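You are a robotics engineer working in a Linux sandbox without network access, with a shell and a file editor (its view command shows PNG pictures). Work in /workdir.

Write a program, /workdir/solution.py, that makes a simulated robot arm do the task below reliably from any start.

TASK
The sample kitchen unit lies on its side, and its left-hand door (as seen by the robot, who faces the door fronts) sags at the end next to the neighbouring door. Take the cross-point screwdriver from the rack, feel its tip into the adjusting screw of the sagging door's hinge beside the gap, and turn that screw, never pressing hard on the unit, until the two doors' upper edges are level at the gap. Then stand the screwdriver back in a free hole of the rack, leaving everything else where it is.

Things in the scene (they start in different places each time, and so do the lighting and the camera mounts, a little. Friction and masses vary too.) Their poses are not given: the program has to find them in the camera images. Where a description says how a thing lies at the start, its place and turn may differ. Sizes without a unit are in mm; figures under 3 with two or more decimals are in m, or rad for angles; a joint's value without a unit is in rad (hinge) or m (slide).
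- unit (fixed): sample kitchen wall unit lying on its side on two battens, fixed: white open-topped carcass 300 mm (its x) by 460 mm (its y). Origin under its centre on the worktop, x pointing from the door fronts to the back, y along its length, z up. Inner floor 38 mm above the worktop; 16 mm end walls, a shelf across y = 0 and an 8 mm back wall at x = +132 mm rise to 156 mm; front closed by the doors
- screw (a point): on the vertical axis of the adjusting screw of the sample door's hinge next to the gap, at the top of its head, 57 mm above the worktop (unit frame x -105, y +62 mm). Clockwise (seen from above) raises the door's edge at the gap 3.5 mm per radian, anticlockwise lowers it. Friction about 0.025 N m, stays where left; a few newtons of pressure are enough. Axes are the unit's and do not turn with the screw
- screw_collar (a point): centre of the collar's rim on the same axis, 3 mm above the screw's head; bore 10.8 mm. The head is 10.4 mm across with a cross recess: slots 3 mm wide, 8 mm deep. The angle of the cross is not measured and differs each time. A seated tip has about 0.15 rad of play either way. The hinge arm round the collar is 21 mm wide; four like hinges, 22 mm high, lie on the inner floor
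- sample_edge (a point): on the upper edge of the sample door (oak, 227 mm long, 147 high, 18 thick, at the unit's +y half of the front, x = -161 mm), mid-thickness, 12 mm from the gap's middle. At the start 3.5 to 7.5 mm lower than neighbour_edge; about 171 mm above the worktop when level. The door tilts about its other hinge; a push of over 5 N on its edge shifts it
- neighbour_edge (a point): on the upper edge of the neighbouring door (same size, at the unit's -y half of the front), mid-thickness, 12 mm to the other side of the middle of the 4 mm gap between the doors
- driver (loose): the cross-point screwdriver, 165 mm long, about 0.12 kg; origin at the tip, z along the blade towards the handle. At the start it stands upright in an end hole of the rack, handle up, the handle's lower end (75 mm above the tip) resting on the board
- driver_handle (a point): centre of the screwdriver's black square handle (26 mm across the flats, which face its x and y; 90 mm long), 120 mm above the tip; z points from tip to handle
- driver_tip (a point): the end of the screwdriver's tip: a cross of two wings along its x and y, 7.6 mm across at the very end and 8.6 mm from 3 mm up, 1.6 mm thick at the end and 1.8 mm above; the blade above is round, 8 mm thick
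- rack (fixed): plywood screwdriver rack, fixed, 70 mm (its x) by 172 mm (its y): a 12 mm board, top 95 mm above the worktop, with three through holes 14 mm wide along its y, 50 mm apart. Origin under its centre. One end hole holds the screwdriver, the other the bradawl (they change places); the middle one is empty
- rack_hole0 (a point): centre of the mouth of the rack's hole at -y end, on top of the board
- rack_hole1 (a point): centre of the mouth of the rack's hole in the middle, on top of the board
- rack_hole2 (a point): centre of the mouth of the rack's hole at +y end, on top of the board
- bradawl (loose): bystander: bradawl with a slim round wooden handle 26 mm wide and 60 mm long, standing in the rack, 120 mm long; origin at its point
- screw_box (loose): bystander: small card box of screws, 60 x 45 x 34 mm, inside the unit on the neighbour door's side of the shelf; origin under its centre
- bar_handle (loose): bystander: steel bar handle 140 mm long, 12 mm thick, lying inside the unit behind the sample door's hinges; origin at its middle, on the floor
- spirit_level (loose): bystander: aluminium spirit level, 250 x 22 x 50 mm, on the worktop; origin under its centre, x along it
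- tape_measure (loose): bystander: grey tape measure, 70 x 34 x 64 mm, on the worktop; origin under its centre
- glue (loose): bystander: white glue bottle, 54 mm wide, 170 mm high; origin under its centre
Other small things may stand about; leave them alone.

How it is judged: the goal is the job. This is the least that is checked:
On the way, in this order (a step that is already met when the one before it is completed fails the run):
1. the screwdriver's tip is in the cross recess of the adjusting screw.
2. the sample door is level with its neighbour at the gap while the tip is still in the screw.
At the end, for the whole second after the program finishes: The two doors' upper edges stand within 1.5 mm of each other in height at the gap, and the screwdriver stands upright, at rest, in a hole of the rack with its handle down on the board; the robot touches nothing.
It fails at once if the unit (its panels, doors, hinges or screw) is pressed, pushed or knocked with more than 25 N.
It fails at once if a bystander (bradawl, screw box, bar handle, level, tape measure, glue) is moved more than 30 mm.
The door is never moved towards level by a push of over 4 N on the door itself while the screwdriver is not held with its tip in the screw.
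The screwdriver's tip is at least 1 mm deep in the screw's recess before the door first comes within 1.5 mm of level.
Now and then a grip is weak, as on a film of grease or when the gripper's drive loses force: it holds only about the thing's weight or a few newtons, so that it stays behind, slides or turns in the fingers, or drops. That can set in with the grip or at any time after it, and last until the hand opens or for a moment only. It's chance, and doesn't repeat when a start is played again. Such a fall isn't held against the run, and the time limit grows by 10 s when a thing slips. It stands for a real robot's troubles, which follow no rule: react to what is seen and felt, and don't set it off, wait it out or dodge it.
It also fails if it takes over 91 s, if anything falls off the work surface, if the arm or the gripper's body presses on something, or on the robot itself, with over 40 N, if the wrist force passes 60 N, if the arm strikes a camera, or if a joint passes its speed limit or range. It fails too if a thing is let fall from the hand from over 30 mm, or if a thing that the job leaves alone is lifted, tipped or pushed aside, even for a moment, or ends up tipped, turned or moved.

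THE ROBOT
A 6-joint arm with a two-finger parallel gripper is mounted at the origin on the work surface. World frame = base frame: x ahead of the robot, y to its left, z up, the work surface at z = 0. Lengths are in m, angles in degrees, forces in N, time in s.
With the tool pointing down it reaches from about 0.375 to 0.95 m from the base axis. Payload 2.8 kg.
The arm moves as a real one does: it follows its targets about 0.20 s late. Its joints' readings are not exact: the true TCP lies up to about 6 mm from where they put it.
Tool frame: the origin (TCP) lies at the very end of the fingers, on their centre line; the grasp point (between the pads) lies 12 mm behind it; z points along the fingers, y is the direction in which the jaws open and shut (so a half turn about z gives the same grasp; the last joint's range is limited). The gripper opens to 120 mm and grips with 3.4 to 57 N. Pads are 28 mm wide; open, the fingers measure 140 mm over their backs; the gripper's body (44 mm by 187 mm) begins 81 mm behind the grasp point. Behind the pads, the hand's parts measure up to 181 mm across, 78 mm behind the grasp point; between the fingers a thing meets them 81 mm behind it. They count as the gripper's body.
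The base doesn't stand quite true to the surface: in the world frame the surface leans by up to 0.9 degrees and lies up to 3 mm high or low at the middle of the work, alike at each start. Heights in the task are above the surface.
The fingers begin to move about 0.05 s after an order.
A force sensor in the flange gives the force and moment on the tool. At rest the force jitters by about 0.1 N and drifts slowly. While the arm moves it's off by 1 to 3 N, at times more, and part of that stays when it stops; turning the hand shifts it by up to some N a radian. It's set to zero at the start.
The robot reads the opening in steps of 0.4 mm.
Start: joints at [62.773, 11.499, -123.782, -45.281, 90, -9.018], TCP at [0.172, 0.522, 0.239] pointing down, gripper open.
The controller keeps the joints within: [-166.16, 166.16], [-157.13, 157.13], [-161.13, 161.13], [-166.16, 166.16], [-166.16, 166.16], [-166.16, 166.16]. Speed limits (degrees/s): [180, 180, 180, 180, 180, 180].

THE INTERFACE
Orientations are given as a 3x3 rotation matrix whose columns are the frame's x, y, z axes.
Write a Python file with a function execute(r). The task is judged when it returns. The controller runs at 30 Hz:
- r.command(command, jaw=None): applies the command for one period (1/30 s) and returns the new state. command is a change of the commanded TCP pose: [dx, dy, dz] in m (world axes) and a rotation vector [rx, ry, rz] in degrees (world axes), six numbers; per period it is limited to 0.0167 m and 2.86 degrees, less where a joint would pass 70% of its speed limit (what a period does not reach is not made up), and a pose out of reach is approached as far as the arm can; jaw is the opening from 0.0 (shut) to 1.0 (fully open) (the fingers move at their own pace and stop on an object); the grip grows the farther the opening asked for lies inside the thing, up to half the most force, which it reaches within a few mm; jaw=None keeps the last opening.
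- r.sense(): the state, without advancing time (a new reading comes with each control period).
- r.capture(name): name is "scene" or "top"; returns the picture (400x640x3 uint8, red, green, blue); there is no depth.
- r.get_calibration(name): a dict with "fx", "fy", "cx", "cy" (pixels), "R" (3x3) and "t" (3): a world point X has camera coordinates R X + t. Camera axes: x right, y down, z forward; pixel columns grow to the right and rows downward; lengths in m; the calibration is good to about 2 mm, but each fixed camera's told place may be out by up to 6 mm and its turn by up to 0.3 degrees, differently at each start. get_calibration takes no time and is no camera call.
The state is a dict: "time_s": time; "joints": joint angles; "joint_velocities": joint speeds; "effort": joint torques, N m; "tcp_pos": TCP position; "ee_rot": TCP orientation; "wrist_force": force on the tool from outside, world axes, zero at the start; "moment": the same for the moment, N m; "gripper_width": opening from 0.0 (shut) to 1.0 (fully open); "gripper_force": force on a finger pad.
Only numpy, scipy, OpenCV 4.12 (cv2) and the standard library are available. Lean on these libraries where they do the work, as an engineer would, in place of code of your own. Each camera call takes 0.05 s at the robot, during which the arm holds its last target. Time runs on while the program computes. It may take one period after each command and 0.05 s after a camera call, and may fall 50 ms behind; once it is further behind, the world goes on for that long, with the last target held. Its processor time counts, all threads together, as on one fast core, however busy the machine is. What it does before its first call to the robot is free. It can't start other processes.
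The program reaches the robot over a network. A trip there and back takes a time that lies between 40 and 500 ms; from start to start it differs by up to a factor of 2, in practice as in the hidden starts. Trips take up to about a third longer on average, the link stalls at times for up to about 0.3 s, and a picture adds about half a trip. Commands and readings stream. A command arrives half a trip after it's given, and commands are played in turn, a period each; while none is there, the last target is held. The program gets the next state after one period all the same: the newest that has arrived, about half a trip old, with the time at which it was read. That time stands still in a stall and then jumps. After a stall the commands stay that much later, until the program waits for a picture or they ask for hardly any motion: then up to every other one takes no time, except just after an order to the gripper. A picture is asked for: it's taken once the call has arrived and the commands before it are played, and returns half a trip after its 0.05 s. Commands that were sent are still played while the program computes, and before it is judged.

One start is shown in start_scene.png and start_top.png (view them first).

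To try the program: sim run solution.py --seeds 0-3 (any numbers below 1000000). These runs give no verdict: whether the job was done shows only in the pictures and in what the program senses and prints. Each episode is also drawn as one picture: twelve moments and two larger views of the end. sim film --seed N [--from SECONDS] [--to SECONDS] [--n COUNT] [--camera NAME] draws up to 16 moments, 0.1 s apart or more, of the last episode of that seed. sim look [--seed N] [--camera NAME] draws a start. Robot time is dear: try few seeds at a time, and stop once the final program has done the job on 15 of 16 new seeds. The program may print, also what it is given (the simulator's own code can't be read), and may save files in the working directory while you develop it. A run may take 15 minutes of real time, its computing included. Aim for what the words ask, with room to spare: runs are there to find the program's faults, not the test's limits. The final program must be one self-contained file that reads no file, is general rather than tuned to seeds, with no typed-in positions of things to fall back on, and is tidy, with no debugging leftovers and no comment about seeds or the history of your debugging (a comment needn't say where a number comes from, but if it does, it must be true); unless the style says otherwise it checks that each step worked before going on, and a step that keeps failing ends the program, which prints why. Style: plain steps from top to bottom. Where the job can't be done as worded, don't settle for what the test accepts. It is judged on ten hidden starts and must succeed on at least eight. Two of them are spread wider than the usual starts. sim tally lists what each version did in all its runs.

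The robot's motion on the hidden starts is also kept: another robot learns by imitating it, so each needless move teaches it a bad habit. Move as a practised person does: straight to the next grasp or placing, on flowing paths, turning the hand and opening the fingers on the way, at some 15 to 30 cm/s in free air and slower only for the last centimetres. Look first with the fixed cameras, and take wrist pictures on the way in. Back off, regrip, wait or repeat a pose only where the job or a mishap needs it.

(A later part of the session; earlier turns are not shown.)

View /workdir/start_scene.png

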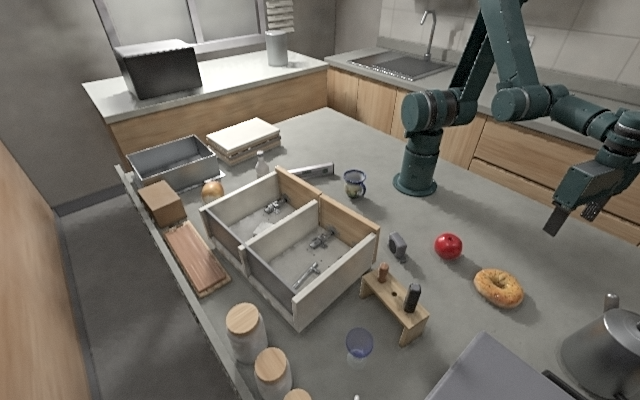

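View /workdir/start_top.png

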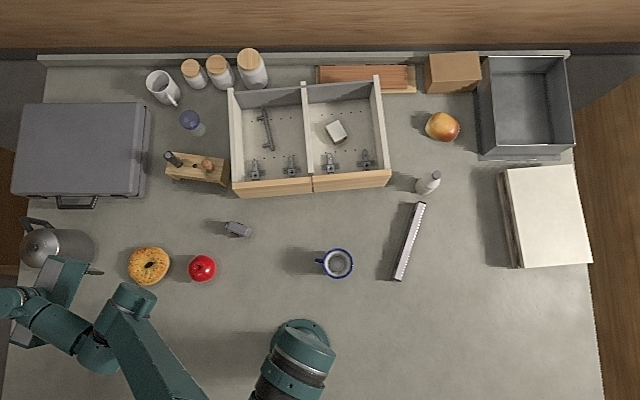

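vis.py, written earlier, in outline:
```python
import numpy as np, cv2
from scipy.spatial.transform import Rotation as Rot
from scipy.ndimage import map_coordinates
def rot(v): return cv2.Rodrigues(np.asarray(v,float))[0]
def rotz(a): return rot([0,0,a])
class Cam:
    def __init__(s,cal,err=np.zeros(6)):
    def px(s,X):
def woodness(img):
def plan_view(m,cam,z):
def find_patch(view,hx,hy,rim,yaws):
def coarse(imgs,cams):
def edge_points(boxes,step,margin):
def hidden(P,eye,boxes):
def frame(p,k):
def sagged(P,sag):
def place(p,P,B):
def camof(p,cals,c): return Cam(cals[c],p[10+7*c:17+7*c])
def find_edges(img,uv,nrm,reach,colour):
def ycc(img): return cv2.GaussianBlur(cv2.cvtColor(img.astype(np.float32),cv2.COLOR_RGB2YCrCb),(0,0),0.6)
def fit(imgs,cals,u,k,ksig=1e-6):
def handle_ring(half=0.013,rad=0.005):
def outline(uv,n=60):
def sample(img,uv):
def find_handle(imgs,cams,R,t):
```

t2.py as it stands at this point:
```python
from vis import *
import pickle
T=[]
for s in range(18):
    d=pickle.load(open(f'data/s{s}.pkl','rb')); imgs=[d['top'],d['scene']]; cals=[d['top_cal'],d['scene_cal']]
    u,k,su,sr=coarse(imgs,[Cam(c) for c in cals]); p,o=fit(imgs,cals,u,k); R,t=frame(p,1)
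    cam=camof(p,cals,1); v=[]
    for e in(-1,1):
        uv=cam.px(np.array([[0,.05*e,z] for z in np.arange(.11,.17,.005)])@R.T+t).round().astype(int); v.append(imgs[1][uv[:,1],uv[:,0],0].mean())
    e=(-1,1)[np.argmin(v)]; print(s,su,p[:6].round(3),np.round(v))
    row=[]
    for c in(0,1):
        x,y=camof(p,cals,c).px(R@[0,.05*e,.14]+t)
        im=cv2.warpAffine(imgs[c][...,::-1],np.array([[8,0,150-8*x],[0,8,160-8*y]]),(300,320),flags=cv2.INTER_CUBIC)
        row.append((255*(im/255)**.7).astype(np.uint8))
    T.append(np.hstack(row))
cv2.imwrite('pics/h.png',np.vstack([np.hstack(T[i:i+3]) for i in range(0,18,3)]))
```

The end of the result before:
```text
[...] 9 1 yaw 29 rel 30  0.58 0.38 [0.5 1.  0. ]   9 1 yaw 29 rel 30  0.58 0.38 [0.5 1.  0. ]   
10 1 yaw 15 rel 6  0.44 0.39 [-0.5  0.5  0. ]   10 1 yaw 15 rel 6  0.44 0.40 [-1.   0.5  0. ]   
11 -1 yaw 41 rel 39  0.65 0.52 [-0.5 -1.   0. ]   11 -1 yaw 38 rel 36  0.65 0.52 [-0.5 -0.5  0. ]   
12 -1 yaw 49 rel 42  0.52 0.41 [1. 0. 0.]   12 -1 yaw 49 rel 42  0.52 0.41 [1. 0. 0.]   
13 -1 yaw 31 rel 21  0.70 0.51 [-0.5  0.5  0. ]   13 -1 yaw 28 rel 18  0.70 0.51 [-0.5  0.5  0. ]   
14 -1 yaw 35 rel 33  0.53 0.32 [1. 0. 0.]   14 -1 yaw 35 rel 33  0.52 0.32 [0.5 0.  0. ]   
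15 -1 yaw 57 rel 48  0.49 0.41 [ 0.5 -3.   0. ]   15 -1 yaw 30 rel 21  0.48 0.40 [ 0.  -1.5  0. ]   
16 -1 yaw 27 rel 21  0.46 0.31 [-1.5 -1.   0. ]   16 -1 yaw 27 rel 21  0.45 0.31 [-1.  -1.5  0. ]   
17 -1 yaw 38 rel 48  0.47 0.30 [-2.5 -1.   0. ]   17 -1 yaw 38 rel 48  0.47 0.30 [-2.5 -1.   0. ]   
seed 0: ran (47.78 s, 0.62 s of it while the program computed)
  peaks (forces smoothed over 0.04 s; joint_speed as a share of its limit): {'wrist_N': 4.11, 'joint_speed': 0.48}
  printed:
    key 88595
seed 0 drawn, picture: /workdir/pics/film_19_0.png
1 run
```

```bash
cd /workdir; cat > plot.py <<'E'
import numpy as np,cv2,pickle
from scipy.spatial.transform import Rotation as Rot
def plot(L,out,t0=0,t1=1e9,extra=None):
    L=[l for l in L if t0<=l['time_s']<=t1]; g=lambda k:np.array([l[k] for l in L]); t=g('time_s')
    rows={'pos mm':(g('tcp_pos')-np.median(g('tcp_pos'),0))*1e3,'pos-cmd mm':np.clip((g('tcp_pos')-g('cp'))*1e3,-15,15),
     'rot-cmd deg':np.clip(Rot.from_matrix(g('ee_rot')@g('cR').transpose(0,2,1)).as_rotvec(degrees=True),-2,2),'F':g('wrist_force'),'M':g('moment')[:,:2],'Mz':g('moment')[:,2:],'width,gf,q6/4':np.c_[g('gripper_width')*120,g('gripper_force'),g('joints')[:,5]/4]}
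    W,H=1800,210; im=np.full((H*len(rows)+20,W+70,3),255,np.uint8); X=(60+(t-t[0])/(t[-1]-t[0])*W).astype(int)
    for i,(k,v) in enumerate(rows.items()):
        lo,hi=v.min(),v.max()+1e-9
        for y in np.linspace(lo,hi,5):
            Y=int(i*H+H-10-(y-lo)/(hi-lo)*(H-25)); cv2.line(im,(60,Y),(W+60,Y),(225,)*3); cv2.putText(im,'%.3g'%y,(0,Y+4),0,.42,(0,0,0))
        for j in range(v.shape[1]): cv2.polylines(im,[np.c_[X,i*H+H-10-(v[:,j]-lo)/(hi-lo)*(H-25)].astype(np.int32)],False,[(0,0,255),(0,150,0),(255,0,0)][j],1,cv2.LINE_AA)
        cv2.putText(im,k,(70,i*H+30),0,.6,(0,0,0))
    n=0
    for i in range(len(L)):
        if i==0 or L[i]['tag']!=L[i-1]['tag']: n+=1;cv2.line(im,(X[i],0),(X[i],len(im)),(190,)*3); cv2.putText(im,L[i]['tag'],(X[i],H+12*(n%3)-12),0,.42,(0,0,0))
    for s in range(int(t[0])+1,int(t[-1])+1): cv2.putText(im,str(s),(int(55+(s-t[0])/(t[-1]-t[0])*W),len(im)-5),0,.4,(0,0,0))
    cv2.imwrite(out,im)
E
cat > t4.py <<'E'
from vis import *; from plot import *
np.set_printoptions(precision=3,suppress=True,linewidth=200)
d=pickle.load(open('data/e1_88595.pkl','rb')); plot(d['log'],'pics/p.png'); T=[]
for q in d['pics'][1:]:
    s=q['s']; print(q['tag'],s['tcp_pos'],s['joints'],s['gripper_width']*120,s['gripper_force'],s['wrist_force'],s['moment']); row=[]
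    for c,n in enumerate(('top','scene')):
        cam=camof(d['p'],d['cals'],c); x,y=cam.px(s['tcp_pos'])
        im=cv2.warpAffine(q[n][...,::-1],np.array([[3.5,0,160-3.5*x],[0,3.5,260-3.5*y]]),(320,480),flags=cv2.INTER_CUBIC)
        for z in(0,.125): cv2.circle(im,tuple(((cam.px(s['tcp_pos']+z*s['ee_rot'][:,2])-[x,y])*3.5+[160,260]).astype(int)),2,(0,0,255),-1)
        row.append(im)
    T.append(np.hstack(row))
cv2.imwrite('pics/h.png',np.vstack([np.hstack(T[i:i+3]) for i in range(0,9,3)]))
E
python3 t4.py
```

View /workdir/pics/p.png

View /workdir/pics/h.png

```text
hover [0.478 0.301 0.232] [  23.383   13.929 -121.91   -45.841   89.999 -117.013] 66.15389740173217 0.0 [-5.491 -1.54   0.326] [-0.059  0.196 -0.018]
down [0.478 0.301 0.152] [  23.381   24.43  -125.552  -59.981   89.998 -117.01 ] 66.15389740173217 0.0 [-5.087 -1.752  0.962] [-0.06   0.182 -0.011]
close [0.478 0.3   0.152] [  23.377   24.428 -125.578  -59.951   89.918 -117.013] 25.788807461692205 28.501066267490387 [-6.768 -3.269  1.662] [-0.571  0.64  -0.009]
lift [0.478 0.301 0.342] [  23.382    3.896 -112.854  -26.75    90.001 -117.01 ] 25.788807461692205 28.500001430511475 [-5.809 -1.814 -0.992] [-0.066  0.207 -0.02 ]
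carry [0.493 0.024 0.342] [  -7.27    -6.045 -122.515  -26.519   89.998 -137.27 ] 25.788807461692205 28.500073850154877 [-4.882 -0.811 -1.077] [-0.021  0.162 -0.   ]
above [0.494 0.024 0.191] [  -7.271   11.695 -135.223  -56.992   90.007 -137.271] 25.788807461692205 28.500050604343414 [-4.131 -0.677  4.042] [ 0.002  0.102 -0.007]
y85 [0.493 0.024 0.191] [  -7.271   11.698 -135.239  -56.941   89.996  -92.27 ] 25.788807461692205 28.49996566772461 [-0.77   0.67   3.646] [0.01  0.013 0.001]
y40 [0.493 0.024 0.191] [  -7.271   11.7   -135.246  -56.883   89.997  -47.269] 25.788807461692205 28.500071167945862 [ 1.812 -1.16   4.206] [-0.023 -0.054 -0.009]
y-50 [0.493 0.024 0.191] [  -7.267   11.703 -135.246  -56.88    90.039   33.479] 25.788807461692205 28.500466346740723 [ 3.458 -5.824  2.975] [-0.079 -0.169 -0.078]
hold [0.493 0.024 0.187] [  -7.263   12.465 -135.478  -57.955   90.014 -146.52 ] 25.788807461692205 28.50033849477768 [-4.676 -0.895  3.911] [ 0.215 -0.003 -0.01 ]
```

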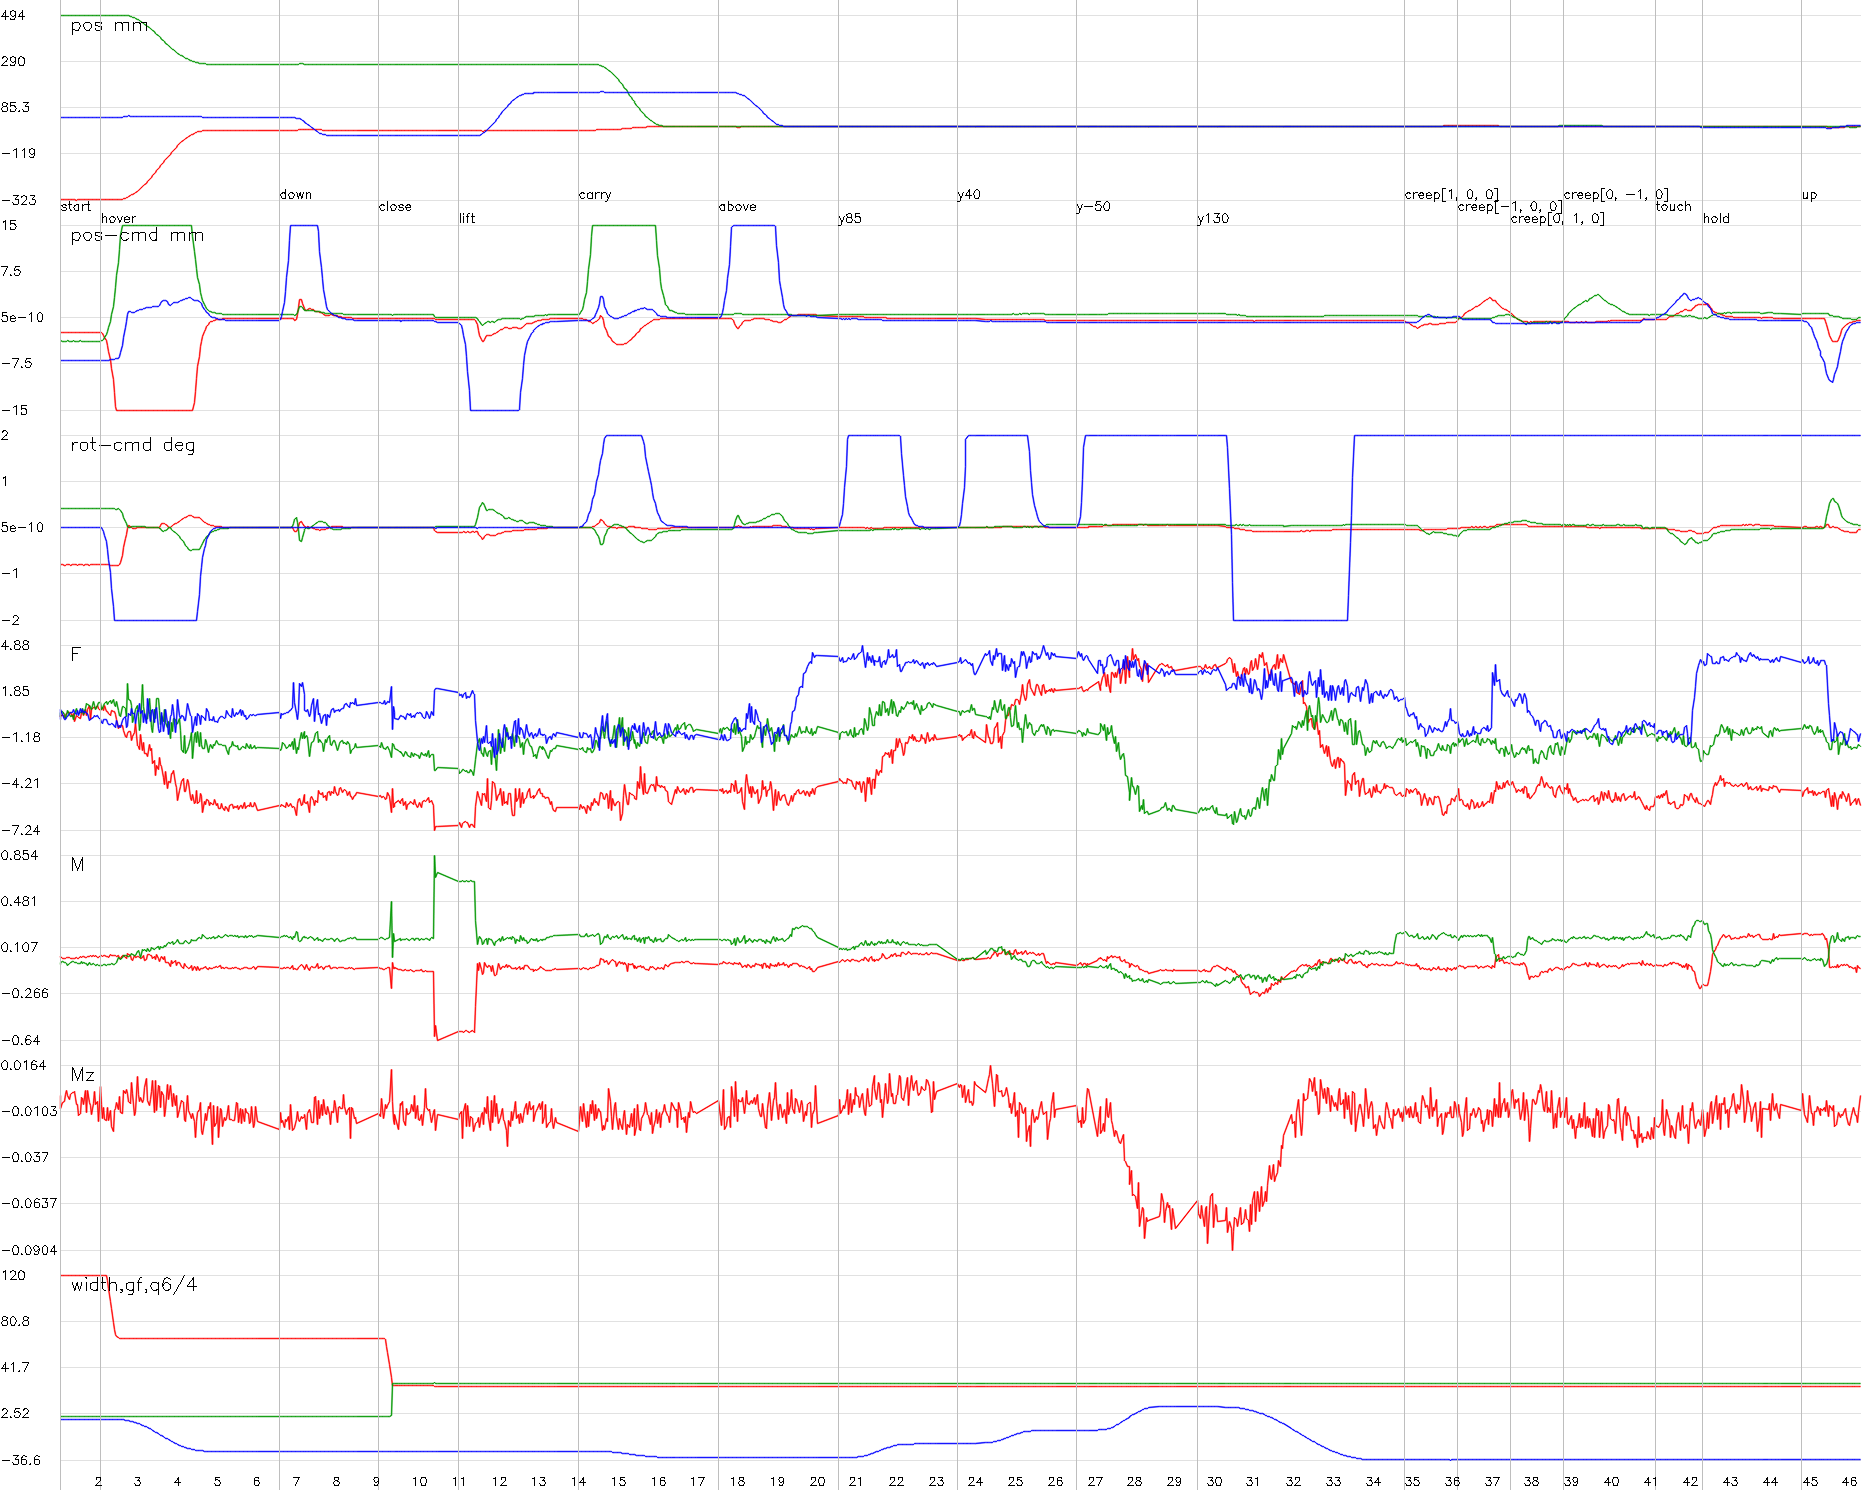

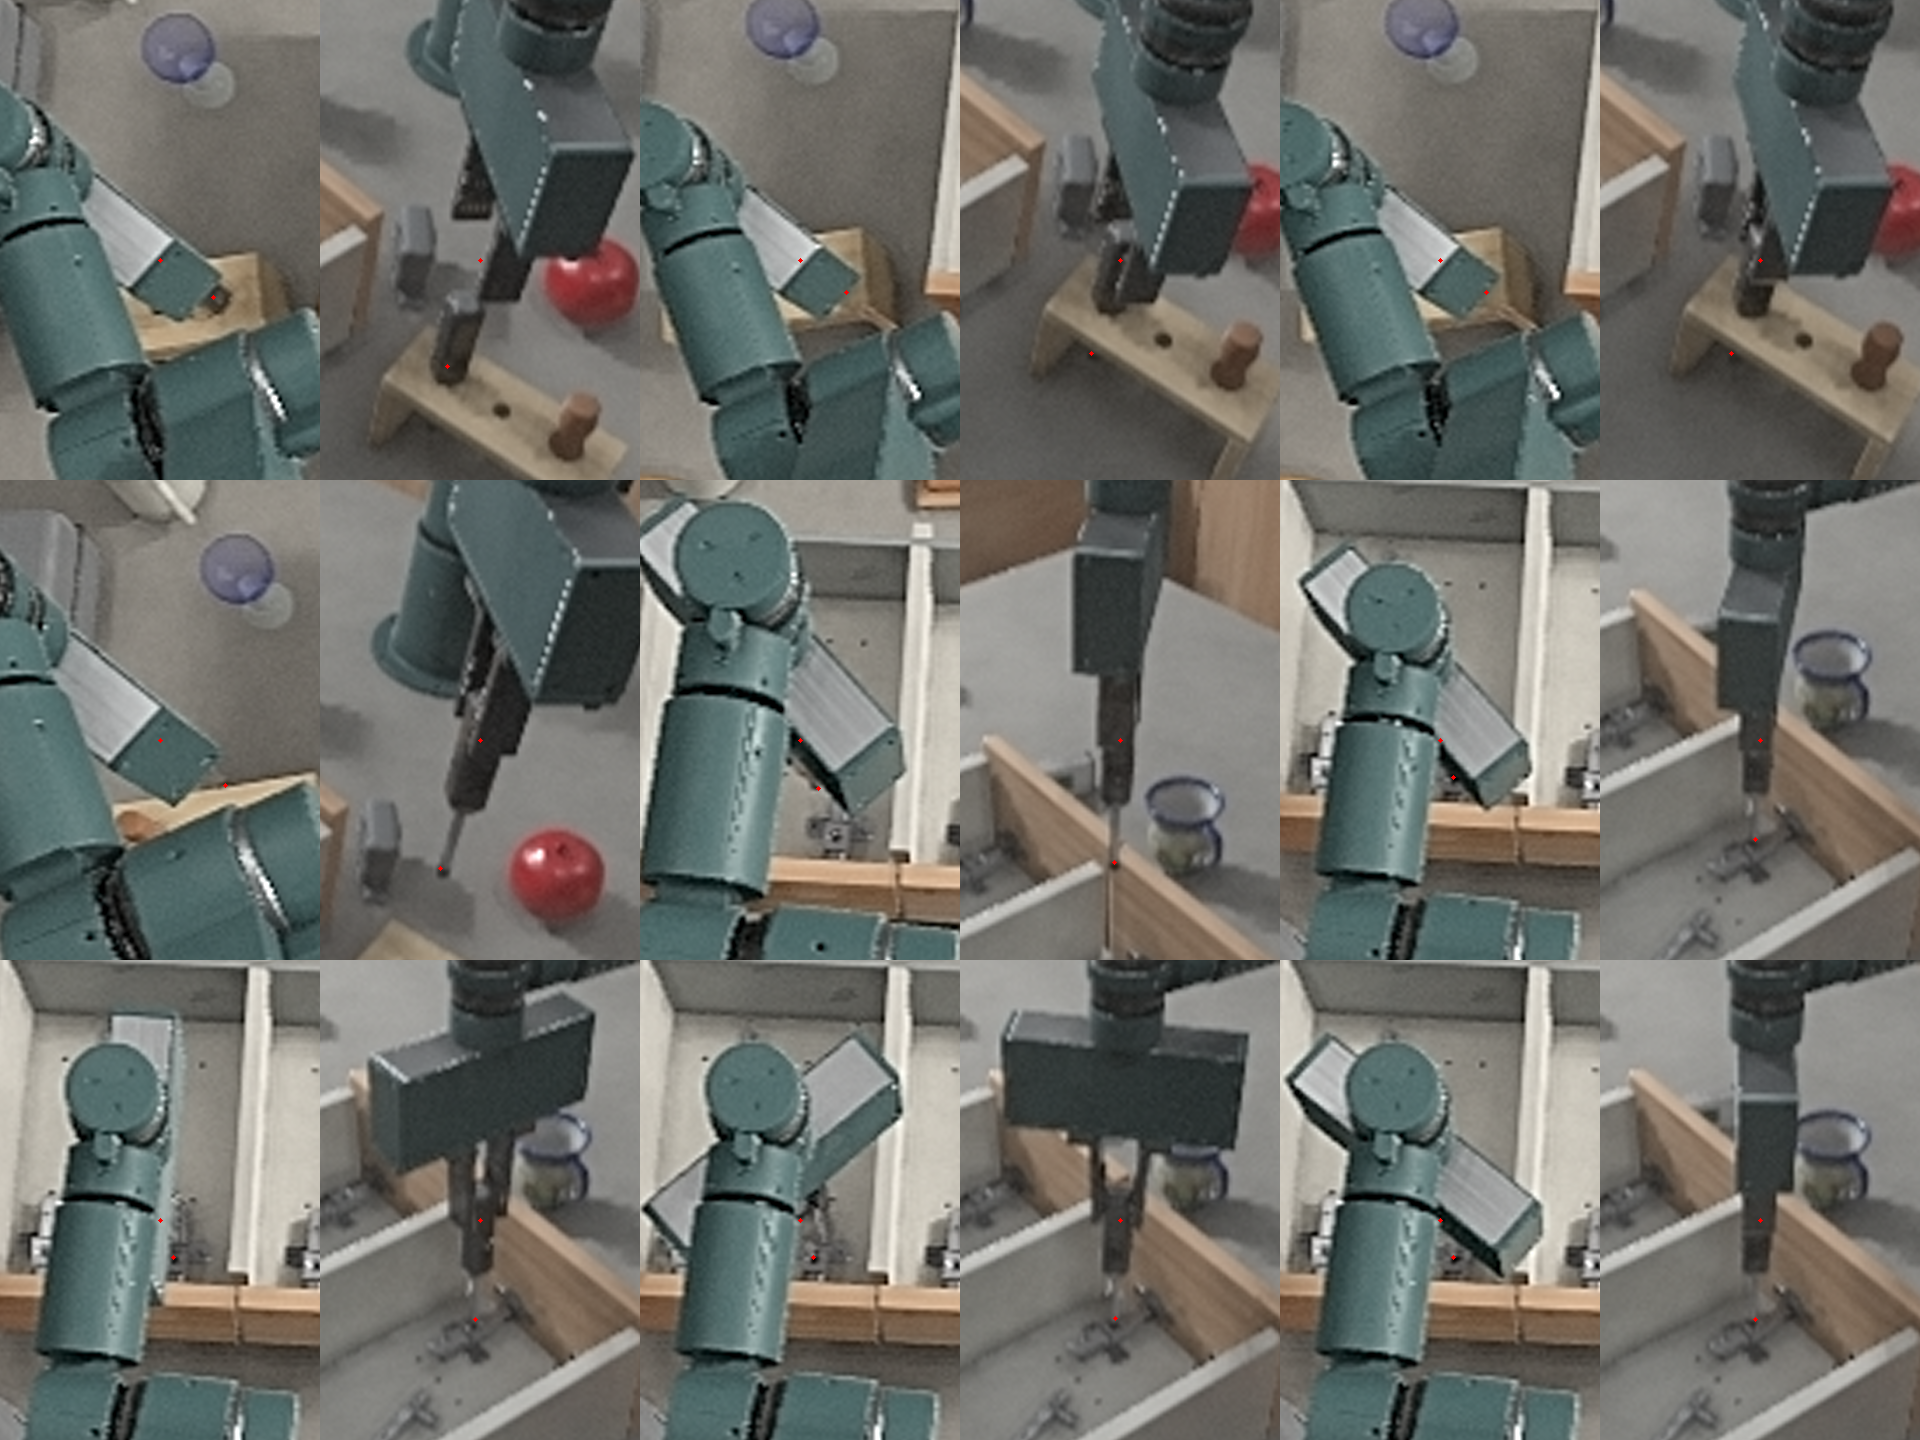

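```bash
cd /workdir; cat > t5.py <<'E'
from vis import *; from plot import *
np.set_printoptions(precision=2,suppress=True,linewidth=200)
d=pickle.load(open('data/e1_88595.pkl','rb')); plot(d['log'],'pics/p.png',34)
for l in d['log']:
    t=l['time_s']
    if 9.2<t<9.5 or 10.3<t<10.55 or 19.2<t<20 or 41.5<t<42.8 or 45.3<t<45.8: print('%.2f'%t,l['tcp_pos']*1e3,l['cp']*1e3,l['wrist_force'],l['moment'],l['effort'],'%.1f %.1f'%(l['gripper_width']*120,l['gripper_force']))
E
python3 t5.py
```

View /workdir/pics/p.png

```text
9.21 [477.93 300.58 152.07] [478.1  300.12 152.57] [-5.24 -1.98  1.  ] [-0.06  0.17 -0.01] [-10.23 -11.4    4.43  -6.9   -0.08  -0.75] 65.0 0.0
9.24 [477.95 300.58 152.07] [478.1  300.12 152.57] [-5.17 -1.81  1.03] [-0.06  0.18 -0.01] [-10.23 -11.4    4.44  -6.89  -0.08  -0.75] 59.8 0.0
9.27 [477.92 300.6  152.06] [478.1  300.12 152.57] [-4.78 -1.76  1.17] [-0.05  0.18 -0.01] [-10.23 -11.4    4.44  -6.89  -0.08  -0.75] 54.6 0.0
9.31 [477.95 300.59 152.09] [478.1  300.12 152.57] [-5.01 -2.06  1.14] [-0.06  0.19 -0.  ] [-10.23 -11.41   4.43  -6.89  -0.09  -0.75] 44.1 0.0
9.35 [477.94 300.56 152.07] [478.1  300.12 152.57] [-6.07 -2.48  2.16] [-0.23  0.48  0.01] [-10.23 -11.41   4.43  -6.89  -0.08  -0.74] 32.9 0.8
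9.38 [477.88 300.53 152.02] [478.1  300.12 152.57] [-4.49 -1.55 -0.68] [-0.01  0.02 -0.  ] [-10.24 -11.39   4.61  -6.91  -0.08  -0.74] 26.2 28.4
9.41 [477.89 300.6  152.01] [478.1  300.12 152.57] [-5.75 -1.61  0.88] [-0.07  0.22 -0.02] [-10.24 -11.38   4.57  -6.91  -0.08  -0.74] 26.2 28.2
9.44 [477.9  300.53 152.02] [478.1  300.12 152.57] [-5.7  -1.87  0.45] [-0.06  0.15 -0.02] [-10.24 -11.39   4.54  -6.91  -0.08  -0.75] 26.2 28.2
9.45 [477.9  300.54 152.03] [478.1  300.12 152.57] [-5.48 -1.92  0.04] [-0.05  0.15 -0.01] [-10.24 -11.39   4.54  -6.91  -0.08  -0.74] 26.2 28.2
9.45 [477.9  300.54 152.03] [478.1  300.12 152.57] [-5.48 -1.92  0.04] [-0.05  0.15 -0.01] [-10.24 -11.39   4.54  -6.91  -0.08  -0.74] 26.2 28.2
10.31 [477.88 300.56 152.01] [478.1  300.12 152.57] [-5.45 -2.5   0.04] [-0.09  0.17 -0.01] [-10.24 -11.4    4.52  -6.9   -0.09  -0.74] 26.2 28.2
10.34 [477.92 300.55 152.03] [478.1  300.12 152.57] [-5.39 -2.33  0.26] [-0.09  0.18 -0.01] [-10.23 -11.4    4.53  -6.91  -0.08  -0.74] 26.2 28.2
10.38 [477.89 300.56 152.02] [478.1  300.12 152.57] [-5.3  -2.29  0.5 ] [-0.08  0.19 -0.02] [-10.24 -11.39   4.53  -6.9   -0.08  -0.74] 26.2 28.2
10.41 [477.9  300.55 152.02] [478.1  300.12 152.57] [-5.61 -2.32  0.29] [-0.08  0.18 -0.01] [-10.24 -11.39   4.53  -6.9   -0.07  -0.74] 26.2 28.2
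10.43 [477.89 300.3  151.95] [478.1  300.12 152.57] [-7.24 -3.32  1.88] [-0.61  0.85 -0.01] [-10.23 -11.39   4.53  -6.9   -0.07  -0.74] 25.8 29.0
10.47 [477.75 300.07 151.86] [478.1  300.12 152.57] [-7.   -3.34  2.05] [-0.52  0.67 -0.02] [-10.23 -11.37   4.52  -6.9   -0.08  -0.74] 25.8 28.5
10.51 [477.8  300.09 151.79] [478.1  300.12 152.57] [-7.02 -3.13  2.03] [-0.64  0.71 -0.01] [-10.24 -11.39   4.52  -6.9   -0.09  -0.75] 25.8 28.5
19.23 [493.03  24.02 193.86] [493.51  23.53 191.7 ] [-4.99 -0.35 -0.38] [-0.02  0.16 -0.01] [-10.06  -7.94   6.46  -7.18   0.39  -0.75] 25.8 28.5
19.27 [493.15  24.   193.11] [493.51  23.53 191.7 ] [-4.88 -1.02 -1.06] [-0.03  0.16 -0.01] [-10.05  -7.4    6.27  -7.17   0.4   -0.75] 25.8 28.5
19.30 [493.26  23.98 192.61] [493.51  23.53 191.7 ] [-5.39 -1.03 -1.04] [-0.03  0.17 -0.02] [-10.02  -6.77   6.11  -7.15   0.4   -0.74] 25.8 28.5
19.33 [493.35  23.99 192.27] [493.51  23.53 191.7 ] [-5.56 -1.3  -1.4 ] [-0.04  0.18  0.  ] [-10.03  -6.12   5.99  -7.14   0.41  -0.74] 25.8 28.5
19.37 [493.44  23.97 192.06] [493.51  23.53 191.7 ] [-5.62 -1.63 -1.37] [-0.05  0.18 -0.01] [-10.02  -5.56   5.88  -7.13   0.4   -0.73] 25.8 28.5
19.41 [493.65  23.94 192.04] [493.51  23.53 191.7 ] [-5.21 -1.21 -0.35] [-0.03  0.21 -0.01] [-10.01  -4.81   5.65  -7.02   0.4   -0.74] 25.8 28.5
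19.43 [493.75  23.93 192.07] [493.51  23.53 191.7 ] [-4.96 -0.95 -0.16] [-0.04  0.19  0.  ] [-10.01  -4.37   5.43  -6.98   0.4   -0.74] 25.8 28.5
19.47 [493.79  23.92 192.  ] [493.51  23.53 191.7 ] [-5.34 -1.14  0.55] [-0.02  0.26 -0.01] [-10.    -4.2    5.34  -6.97   0.4   -0.74] 25.8 28.5
19.51 [493.86  23.93 192.01] [493.51  23.53 191.7 ] [-4.87 -1.2   0.57] [-0.02  0.25 -0.01] [-10.    -3.83   5.25  -6.92   0.41  -0.73] 25.8 28.5
19.53 [493.91  23.92 192.03] [493.51  23.53 191.7 ] [-4.93 -0.92  0.92] [-0.02  0.27 -0.  ] [-10.    -3.71   5.19  -6.89   0.41  -0.74] 25.8 28.5
19.57 [493.91  23.9  192.01] [493.51  23.53 191.7 ] [-4.68 -1.11  1.47] [-0.02  0.27 -0.  ] [-10.    -3.56   5.11  -6.86   0.42  -0.75] 25.8 28.5
19.60 [493.93  23.88 191.99] [493.51  23.53 191.7 ] [-4.59 -0.72  1.61] [-0.03  0.26 -0.01] [-10.01  -3.44   5.01  -6.8    0.41  -0.74] 25.8 28.5
19.64 [493.94  23.87 191.98] [493.51  23.53 191.7 ] [-4.85 -0.44  2.11] [-0.04  0.27 -0.01] [-10.    -3.27   4.9   -6.74   0.42  -0.73] 25.8 28.5
19.68 [493.97  23.86 191.98] [493.51  23.53 191.7 ] [-4.87 -0.92  2.14] [-0.04  0.28 -0.  ] [-9.99 -3.15  4.8  -6.69  0.43 -0.72] 25.8 28.5
19.70 [493.97  23.87 191.97] [493.51  23.53 191.7 ] [-4.7  -0.82  2.07] [-0.05  0.28 -0.01] [-9.99 -3.08  4.72 -6.65  0.44 -0.73] 25.8 28.5
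19.73 [493.98  23.85 191.96] [493.51  23.53 191.7 ] [-4.68 -0.81  3.04] [-0.05  0.28 -0.02] [-9.99 -2.95  4.61 -6.6   0.45 -0.73] 25.8 28.5
19.77 [494.    23.85 191.96] [493.51  23.53 191.7 ] [-5.   -0.85  3.05] [-0.05  0.28 -0.01] [-9.98 -2.81  4.5  -6.54  0.47 -0.73] 25.8 28.5
19.80 [494.    23.83 191.94] [493.51  23.53 191.7 ] [-4.73 -0.46  3.29] [-0.06  0.28 -0.01] [-9.98 -2.73  4.42 -6.5   0.48 -0.73] 25.8 28.5
19.83 [494.03  23.85 191.95] [493.51  23.53 191.7 ] [-4.74 -0.73  3.45] [-0.06  0.28 -0.01] [-9.97 -2.62  4.34 -6.44  0.49 -0.73] 25.8 28.5
19.88 [494.02  23.84 191.94] [493.51  23.53 191.7 ] [-5.05 -0.93  3.73] [-0.04  0.26 -0.01] [-9.96 -2.49  4.21 -6.35  0.51 -0.72] 25.8 28.5
19.91 [494.01  23.82 191.92] [493.51  23.53 191.7 ] [-4.74 -0.93  3.8 ] [-0.07  0.26 -0.01] [-9.95 -2.4   4.13 -6.28  0.51 -0.73] 25.8 28.5
19.93 [494.02  23.83 191.91] [493.51  23.53 191.7 ] [-4.88 -0.59  3.7 ] [-0.06  0.26 -0.02] [-9.94 -2.33  4.07 -6.23  0.53 -0.72] 25.8 28.5
19.97 [494.02  23.81 191.9 ] [493.51  23.53 191.7 ] [-4.52 -1.06  4.38] [-0.08  0.25 -0.01] [-9.93 -2.27  3.99 -6.15  0.55 -0.72] 25.8 28.5
41.52 [493.66  23.89 191.76] [493.51  23.53 190.23] [-5.46 -1.06 -1.04] [-0.02  0.18 -0.02] [-10.05 -32.49  21.2   -7.07   0.01  -0.78] 25.8 28.5
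41.56 [493.71  23.88 191.78] [493.51  23.53 190.1 ] [-5.54 -0.75 -0.95] [-0.01  0.19 -0.03] [-10.05 -30.35  21.02  -7.11   0.03  -0.79] 25.8 28.5
41.59 [493.65  23.9  191.72] [493.51  23.53 189.96] [-5.53 -0.99 -1.41] [-0.03  0.2  -0.02] [-10.06 -28.07  20.83  -7.22   0.02  -0.78] 25.8 28.5
41.62 [493.74  23.87 191.8 ] [493.51  23.53 189.83] [-5.44 -0.86 -1.51] [-0.02  0.2  -0.02] [-10.05 -25.6   20.61  -7.23   0.05  -0.78] 25.8 28.5
41.66 [493.9   23.86 191.93] [493.51  23.53 189.7 ] [-5.37 -0.55 -1.41] [-0.01  0.2  -0.02] [-10.06 -22.92  20.35  -7.16   0.06  -0.78] 25.8 28.5
41.69 [494.03  23.85 192.05] [493.51  23.53 189.56] [-5.74 -0.84 -0.92] [-0.02  0.2  -0.03] [-10.07 -20.03  20.05  -7.12   0.07  -0.77] 25.8 28.5
41.73 [494.13  23.82 192.14] [493.51  23.53 189.43] [-5.85 -1.13 -1.31] [-0.02  0.2  -0.02] [-10.05 -16.95  19.71  -7.14   0.08  -0.78] 25.8 28.5
41.77 [494.2   23.82 192.19] [493.51  23.53 189.3 ] [-5.84 -0.81 -1.09] [-0.02  0.21 -0.01] [-10.07 -12.84  19.25  -7.18   0.11  -0.79] 25.8 28.5
41.79 [494.27  23.82 192.25] [493.51  23.53 189.16] [-5.78 -1.15 -1.05] [-0.04  0.2  -0.02] [-10.07 -10.22  18.97  -7.2    0.12  -0.78] 25.8 28.5
41.83 [494.44  23.8  192.4 ] [493.51  23.53 189.03] [-5.58 -1.2  -0.96] [-0.03  0.21 -0.02] [-10.08  -6.56  18.55  -7.16   0.13  -0.78] 25.8 28.5
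41.86 [494.55  23.77 192.49] [493.51  23.53 188.9 ] [-5.63 -1.65 -0.98] [-0.06  0.19 -0.01] [-10.08  -2.69  18.09  -7.14   0.15  -0.79] 25.8 28.5
41.89 [494.68  23.74 192.59] [493.51  23.53 188.76] [-5.49 -1.06 -0.96] [-0.04  0.19 -0.02] [-10.08  -1.66  17.6   -7.15   0.17  -0.79] 25.8 28.5
41.92 [494.81  23.77 192.55] [493.51  23.53 188.63] [-4.94 -1.73 -0.53] [-0.05  0.18 -0.02] [-10.1   -2.27  17.07  -7.06   0.18  -0.77] 25.8 28.5
41.96 [494.86  23.77 192.24] [493.51  23.53 188.5 ] [-5.03 -1.75 -0.37] [-0.03  0.17 -0.02] [-10.13  -3.16  16.48  -7.02   0.19  -0.78] 25.8 28.5
41.99 [494.68  23.71 191.73] [493.51  23.53 188.36] [-5.05 -1.73 -0.9 ] [-0.07  0.19 -0.02] [-10.11  -4.    15.85  -7.15   0.22  -0.78] 25.8 28.5
42.02 [494.56  23.79 191.25] [493.51  23.53 188.23] [-5.31 -1.28 -1.65] [-0.03  0.2  -0.03] [-10.11  -4.45  15.26  -7.26   0.23  -0.78] 25.8 28.5
42.07 [494.6   23.8  190.85] [493.51  23.53 188.1 ] [-4.87 -1.17 -1.42] [-0.04  0.19 -0.01] [-10.13  -4.71  14.46  -7.2    0.24  -0.78] 25.8 28.5
42.08 [494.63  23.75 190.71] [493.51  23.53 187.96] [-4.85 -1.83 -0.8 ] [-0.04  0.23 -0.01] [-10.13  -4.66  14.13  -7.17   0.25  -0.78] 25.8 28.5
42.12 [494.97  23.67 190.7 ] [493.51  23.53 187.83] [-5.11 -1.86  0.6 ] [-0.08  0.27 -0.01] [-10.13  -3.95  13.2   -6.9    0.28  -0.78] 25.8 28.5
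42.16 [495.16  23.65 190.64] [493.51  23.53 187.7 ] [-5.28 -1.77  1.46] [-0.09  0.29 -0.02] [-10.13  -3.34  12.37  -6.67   0.3   -0.78] 25.8 28.5
42.20 [495.4   23.52 190.6 ] [493.51  23.53 187.56] [-5.45 -1.49  2.17] [-0.13  0.32 -0.02] [-10.13  -2.84  11.25  -6.5    0.34  -0.78] 25.8 28.5
42.23 [495.53  23.46 190.55] [493.51  23.53 187.43] [-5.12 -1.81  2.98] [-0.16  0.33 -0.02] [-10.1   -2.6   10.55  -6.4    0.38  -0.78] 25.8 28.5
42.26 [495.64  23.41 190.47] [493.51  23.53 187.3 ] [-5.5  -2.    3.52] [-0.2   0.33 -0.02] [-10.1   -2.32   9.53  -6.31   0.44  -0.78] 25.8 28.5
42.29 [495.67  23.4  190.31] [493.51  23.53 187.16] [-5.47 -2.45  3.71] [-0.22  0.32 -0.02] [-10.08  -2.19   8.49  -6.28   0.49  -0.77] 25.8 28.5
42.33 [495.67  23.41 190.09] [493.51  23.53 187.03] [-5.48 -2.73  3.92] [-0.23  0.32 -0.02] [-10.05  -2.31   7.41  -6.31   0.55  -0.79] 25.8 28.5
42.36 [495.63  23.44 189.85] [493.51  23.53 187.03] [-5.63 -2.68  3.66] [-0.19  0.33 -0.01] [-10.05  -2.46   6.32  -6.34   0.61  -0.78] 25.8 28.5
42.40 [495.66  23.43 189.62] [493.51  23.53 187.03] [-5.66 -2.04  3.82] [-0.19  0.31 -0.01] [-10.02  -2.54   4.89  -6.34   0.68  -0.79] 25.8 28.5
42.42 [495.65  23.45 189.52] [493.51  23.53 187.03] [-5.68 -2.18  3.54] [-0.2   0.29 -0.02] [-10.01  -2.53   4.31  -6.32   0.69  -0.79] 25.8 28.5
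42.46 [495.69  23.43 189.31] [493.51  23.53 187.03] [-5.41 -2.29  3.57] [-0.2   0.3  -0.02] [-10.    -2.5    2.82  -6.31   0.77  -0.78] 25.8 28.5
42.49 [495.7   23.42 189.14] [493.51  23.53 187.03] [-5.31 -2.31  4.32] [-0.2   0.3  -0.01] [-9.99 -2.52  3.09 -6.3   0.82 -0.79] 25.8 28.5
42.52 [495.54  23.49 188.88] [493.51  23.53 187.03] [-5.31 -2.29  4.28] [-0.17  0.24 -0.02] [-9.95 -2.42  3.33 -6.16  0.87 -0.78] 25.8 28.5
42.56 [495.18  23.66 188.46] [493.51  23.53 187.03] [-5.58 -1.69  4.15] [-0.09  0.21 -0.01] [-9.93 -2.49  3.7  -6.18  0.91 -0.78] 25.8 28.5
42.58 [494.9   23.8  188.12] [493.51  23.53 187.03] [-5.19 -1.77  4.16] [-0.03  0.17 -0.  ] [-9.95 -2.8   3.93 -6.23  0.92 -0.79] 25.8 28.5
42.62 [494.58  23.93 187.73] [493.51  23.53 187.03] [-4.88 -1.7   3.7 ] [ 0.05  0.09 -0.02] [-9.96 -3.02  3.95 -6.19  0.92 -0.78] 25.8 28.5
42.65 [494.48  23.97 187.58] [493.51  23.53 187.03] [-4.48 -1.61  3.66] [ 0.07  0.07 -0.01] [-9.98 -2.9   3.77 -6.12  0.91 -0.79] 25.8 28.5
42.69 [494.37  24.01 187.44] [493.51  23.53 187.03] [-4.1  -1.05  3.64] [ 0.09  0.04 -0.  ] [-10.01  -2.63   3.55  -6.06   0.87  -0.78] 25.8 28.5
42.73 [494.28  24.06 187.34] [493.51  23.53 187.03] [-4.31 -0.99  3.78] [ 0.12  0.02 -0.  ] [-10.02  -2.56   3.48  -6.05   0.84  -0.78] 25.8 28.5
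42.76 [494.18  24.11 187.23] [493.51  23.53 187.03] [-4.19 -1.14  3.65] [ 0.12 -0.01 -0.01] [-10.06  -2.55   3.45  -6.04   0.81  -0.79] 25.8 28.5
42.79 [494.09  24.15 187.16] [493.51  23.53 187.03] [-3.93 -0.91  3.67] [ 0.17 -0.02 -0.01] [-10.09  -2.5    3.46  -6.03   0.77  -0.79] 25.8 28.5
45.34 [493.39  24.11 186.57] [493.51  23.53 192.03] [-4.87 -0.65  3.77] [ 0.21  0.   -0.01] [-12.18 -16.65   5.37  -2.02  -1.32  -0.75] 25.8 28.5
45.35 [493.39  24.11 186.57] [493.51  23.53 192.65] [-4.82 -0.84  3.85] [ 0.21  0.02 -0.01] [-12.19 -17.86   5.54  -1.8   -1.31  -0.75] 25.8 28.5
45.40 [493.4   24.11 186.58] [493.51  23.53 193.27] [-4.72 -0.72  3.84] [ 0.22  0.01 -0.01] [-12.26 -26.4    6.79  -0.22  -1.33  -0.75] 25.8 28.5
45.43 [493.36  24.1  186.55] [493.51  23.53 193.86] [-4.69 -1.1   3.89] [ 0.2  -0.04 -0.01] [-12.3  -33.38   7.82   0.28  -1.35  -0.75] 25.8 28.5
45.48 [492.88  24.1  186.17] [493.51  23.53 194.41] [-5.1  -1.17  3.63] [ 0.17 -0.03 -0.01] [-12.34 -39.89   9.29   0.1   -1.36  -0.75] 25.8 28.5
45.50 [492.32  24.17 185.81] [493.51  23.53 194.93] [-4.62 -1.42  3.54] [ 0.18 -0.03 -0.  ] [-12.37 -40.26  10.27  -0.1   -1.37  -0.75] 25.8 28.5
45.54 [491.3   24.17 185.55] [493.51  23.53 195.4 ] [-4.49 -1.58  1.03] [ 0.09  0.02 -0.01] [-12.39 -39.87  12.05  -0.58  -1.21  -0.75] 25.8 28.5
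45.58 [490.64  23.87 185.61] [493.51  23.53 195.81] [-4.91 -1.97  0.27] [-0.06  0.13 -0.01] [-12.42 -39.67  13.77  -0.92  -0.89  -0.74] 25.8 28.5
45.61 [490.02  23.8  185.71] [493.51  23.53 196.16] [-5.69 -1.99 -1.46] [-0.05  0.2  -0.01] [ -9.91 -40.34  15.73  -1.2   -0.84  -0.74] 25.8 28.5
45.63 [489.68  23.77 185.95] [493.51  23.53 196.45] [-5.01 -1.37 -1.31] [-0.04  0.21 -0.01] [ -9.8  -40.63  17.37  -1.33  -0.75  -0.75] 25.8 28.5
45.67 [489.57  23.69 186.63] [493.51  23.53 196.67] [-5.69 -1.34 -1.34] [-0.05  0.2  -0.01] [ -9.81 -40.23  19.7   -1.26  -0.64  -0.74] 25.8 28.5
45.70 [489.67  23.67 187.55] [493.51  23.53 196.84] [-4.79 -1.5  -0.17] [-0.05  0.15 -0.02] [ -9.84 -39.28  22.1   -1.03  -0.53  -0.74] 25.8 28.5
45.74 [489.54  23.68 188.49] [493.51  23.53 196.94] [-5.3  -1.39 -0.72] [-0.06  0.18 -0.02] [ -9.82 -38.28  22.53  -1.04  -0.39  -0.74] 25.8 28.5
45.77 [489.57  23.71 189.05] [493.51  23.53 197.  ] [-5.92 -1.01 -1.11] [-0.03  0.23 -0.01] [ -9.67 -38.38  22.77  -1.24  -0.31  -0.75] 25.8 28.5
```

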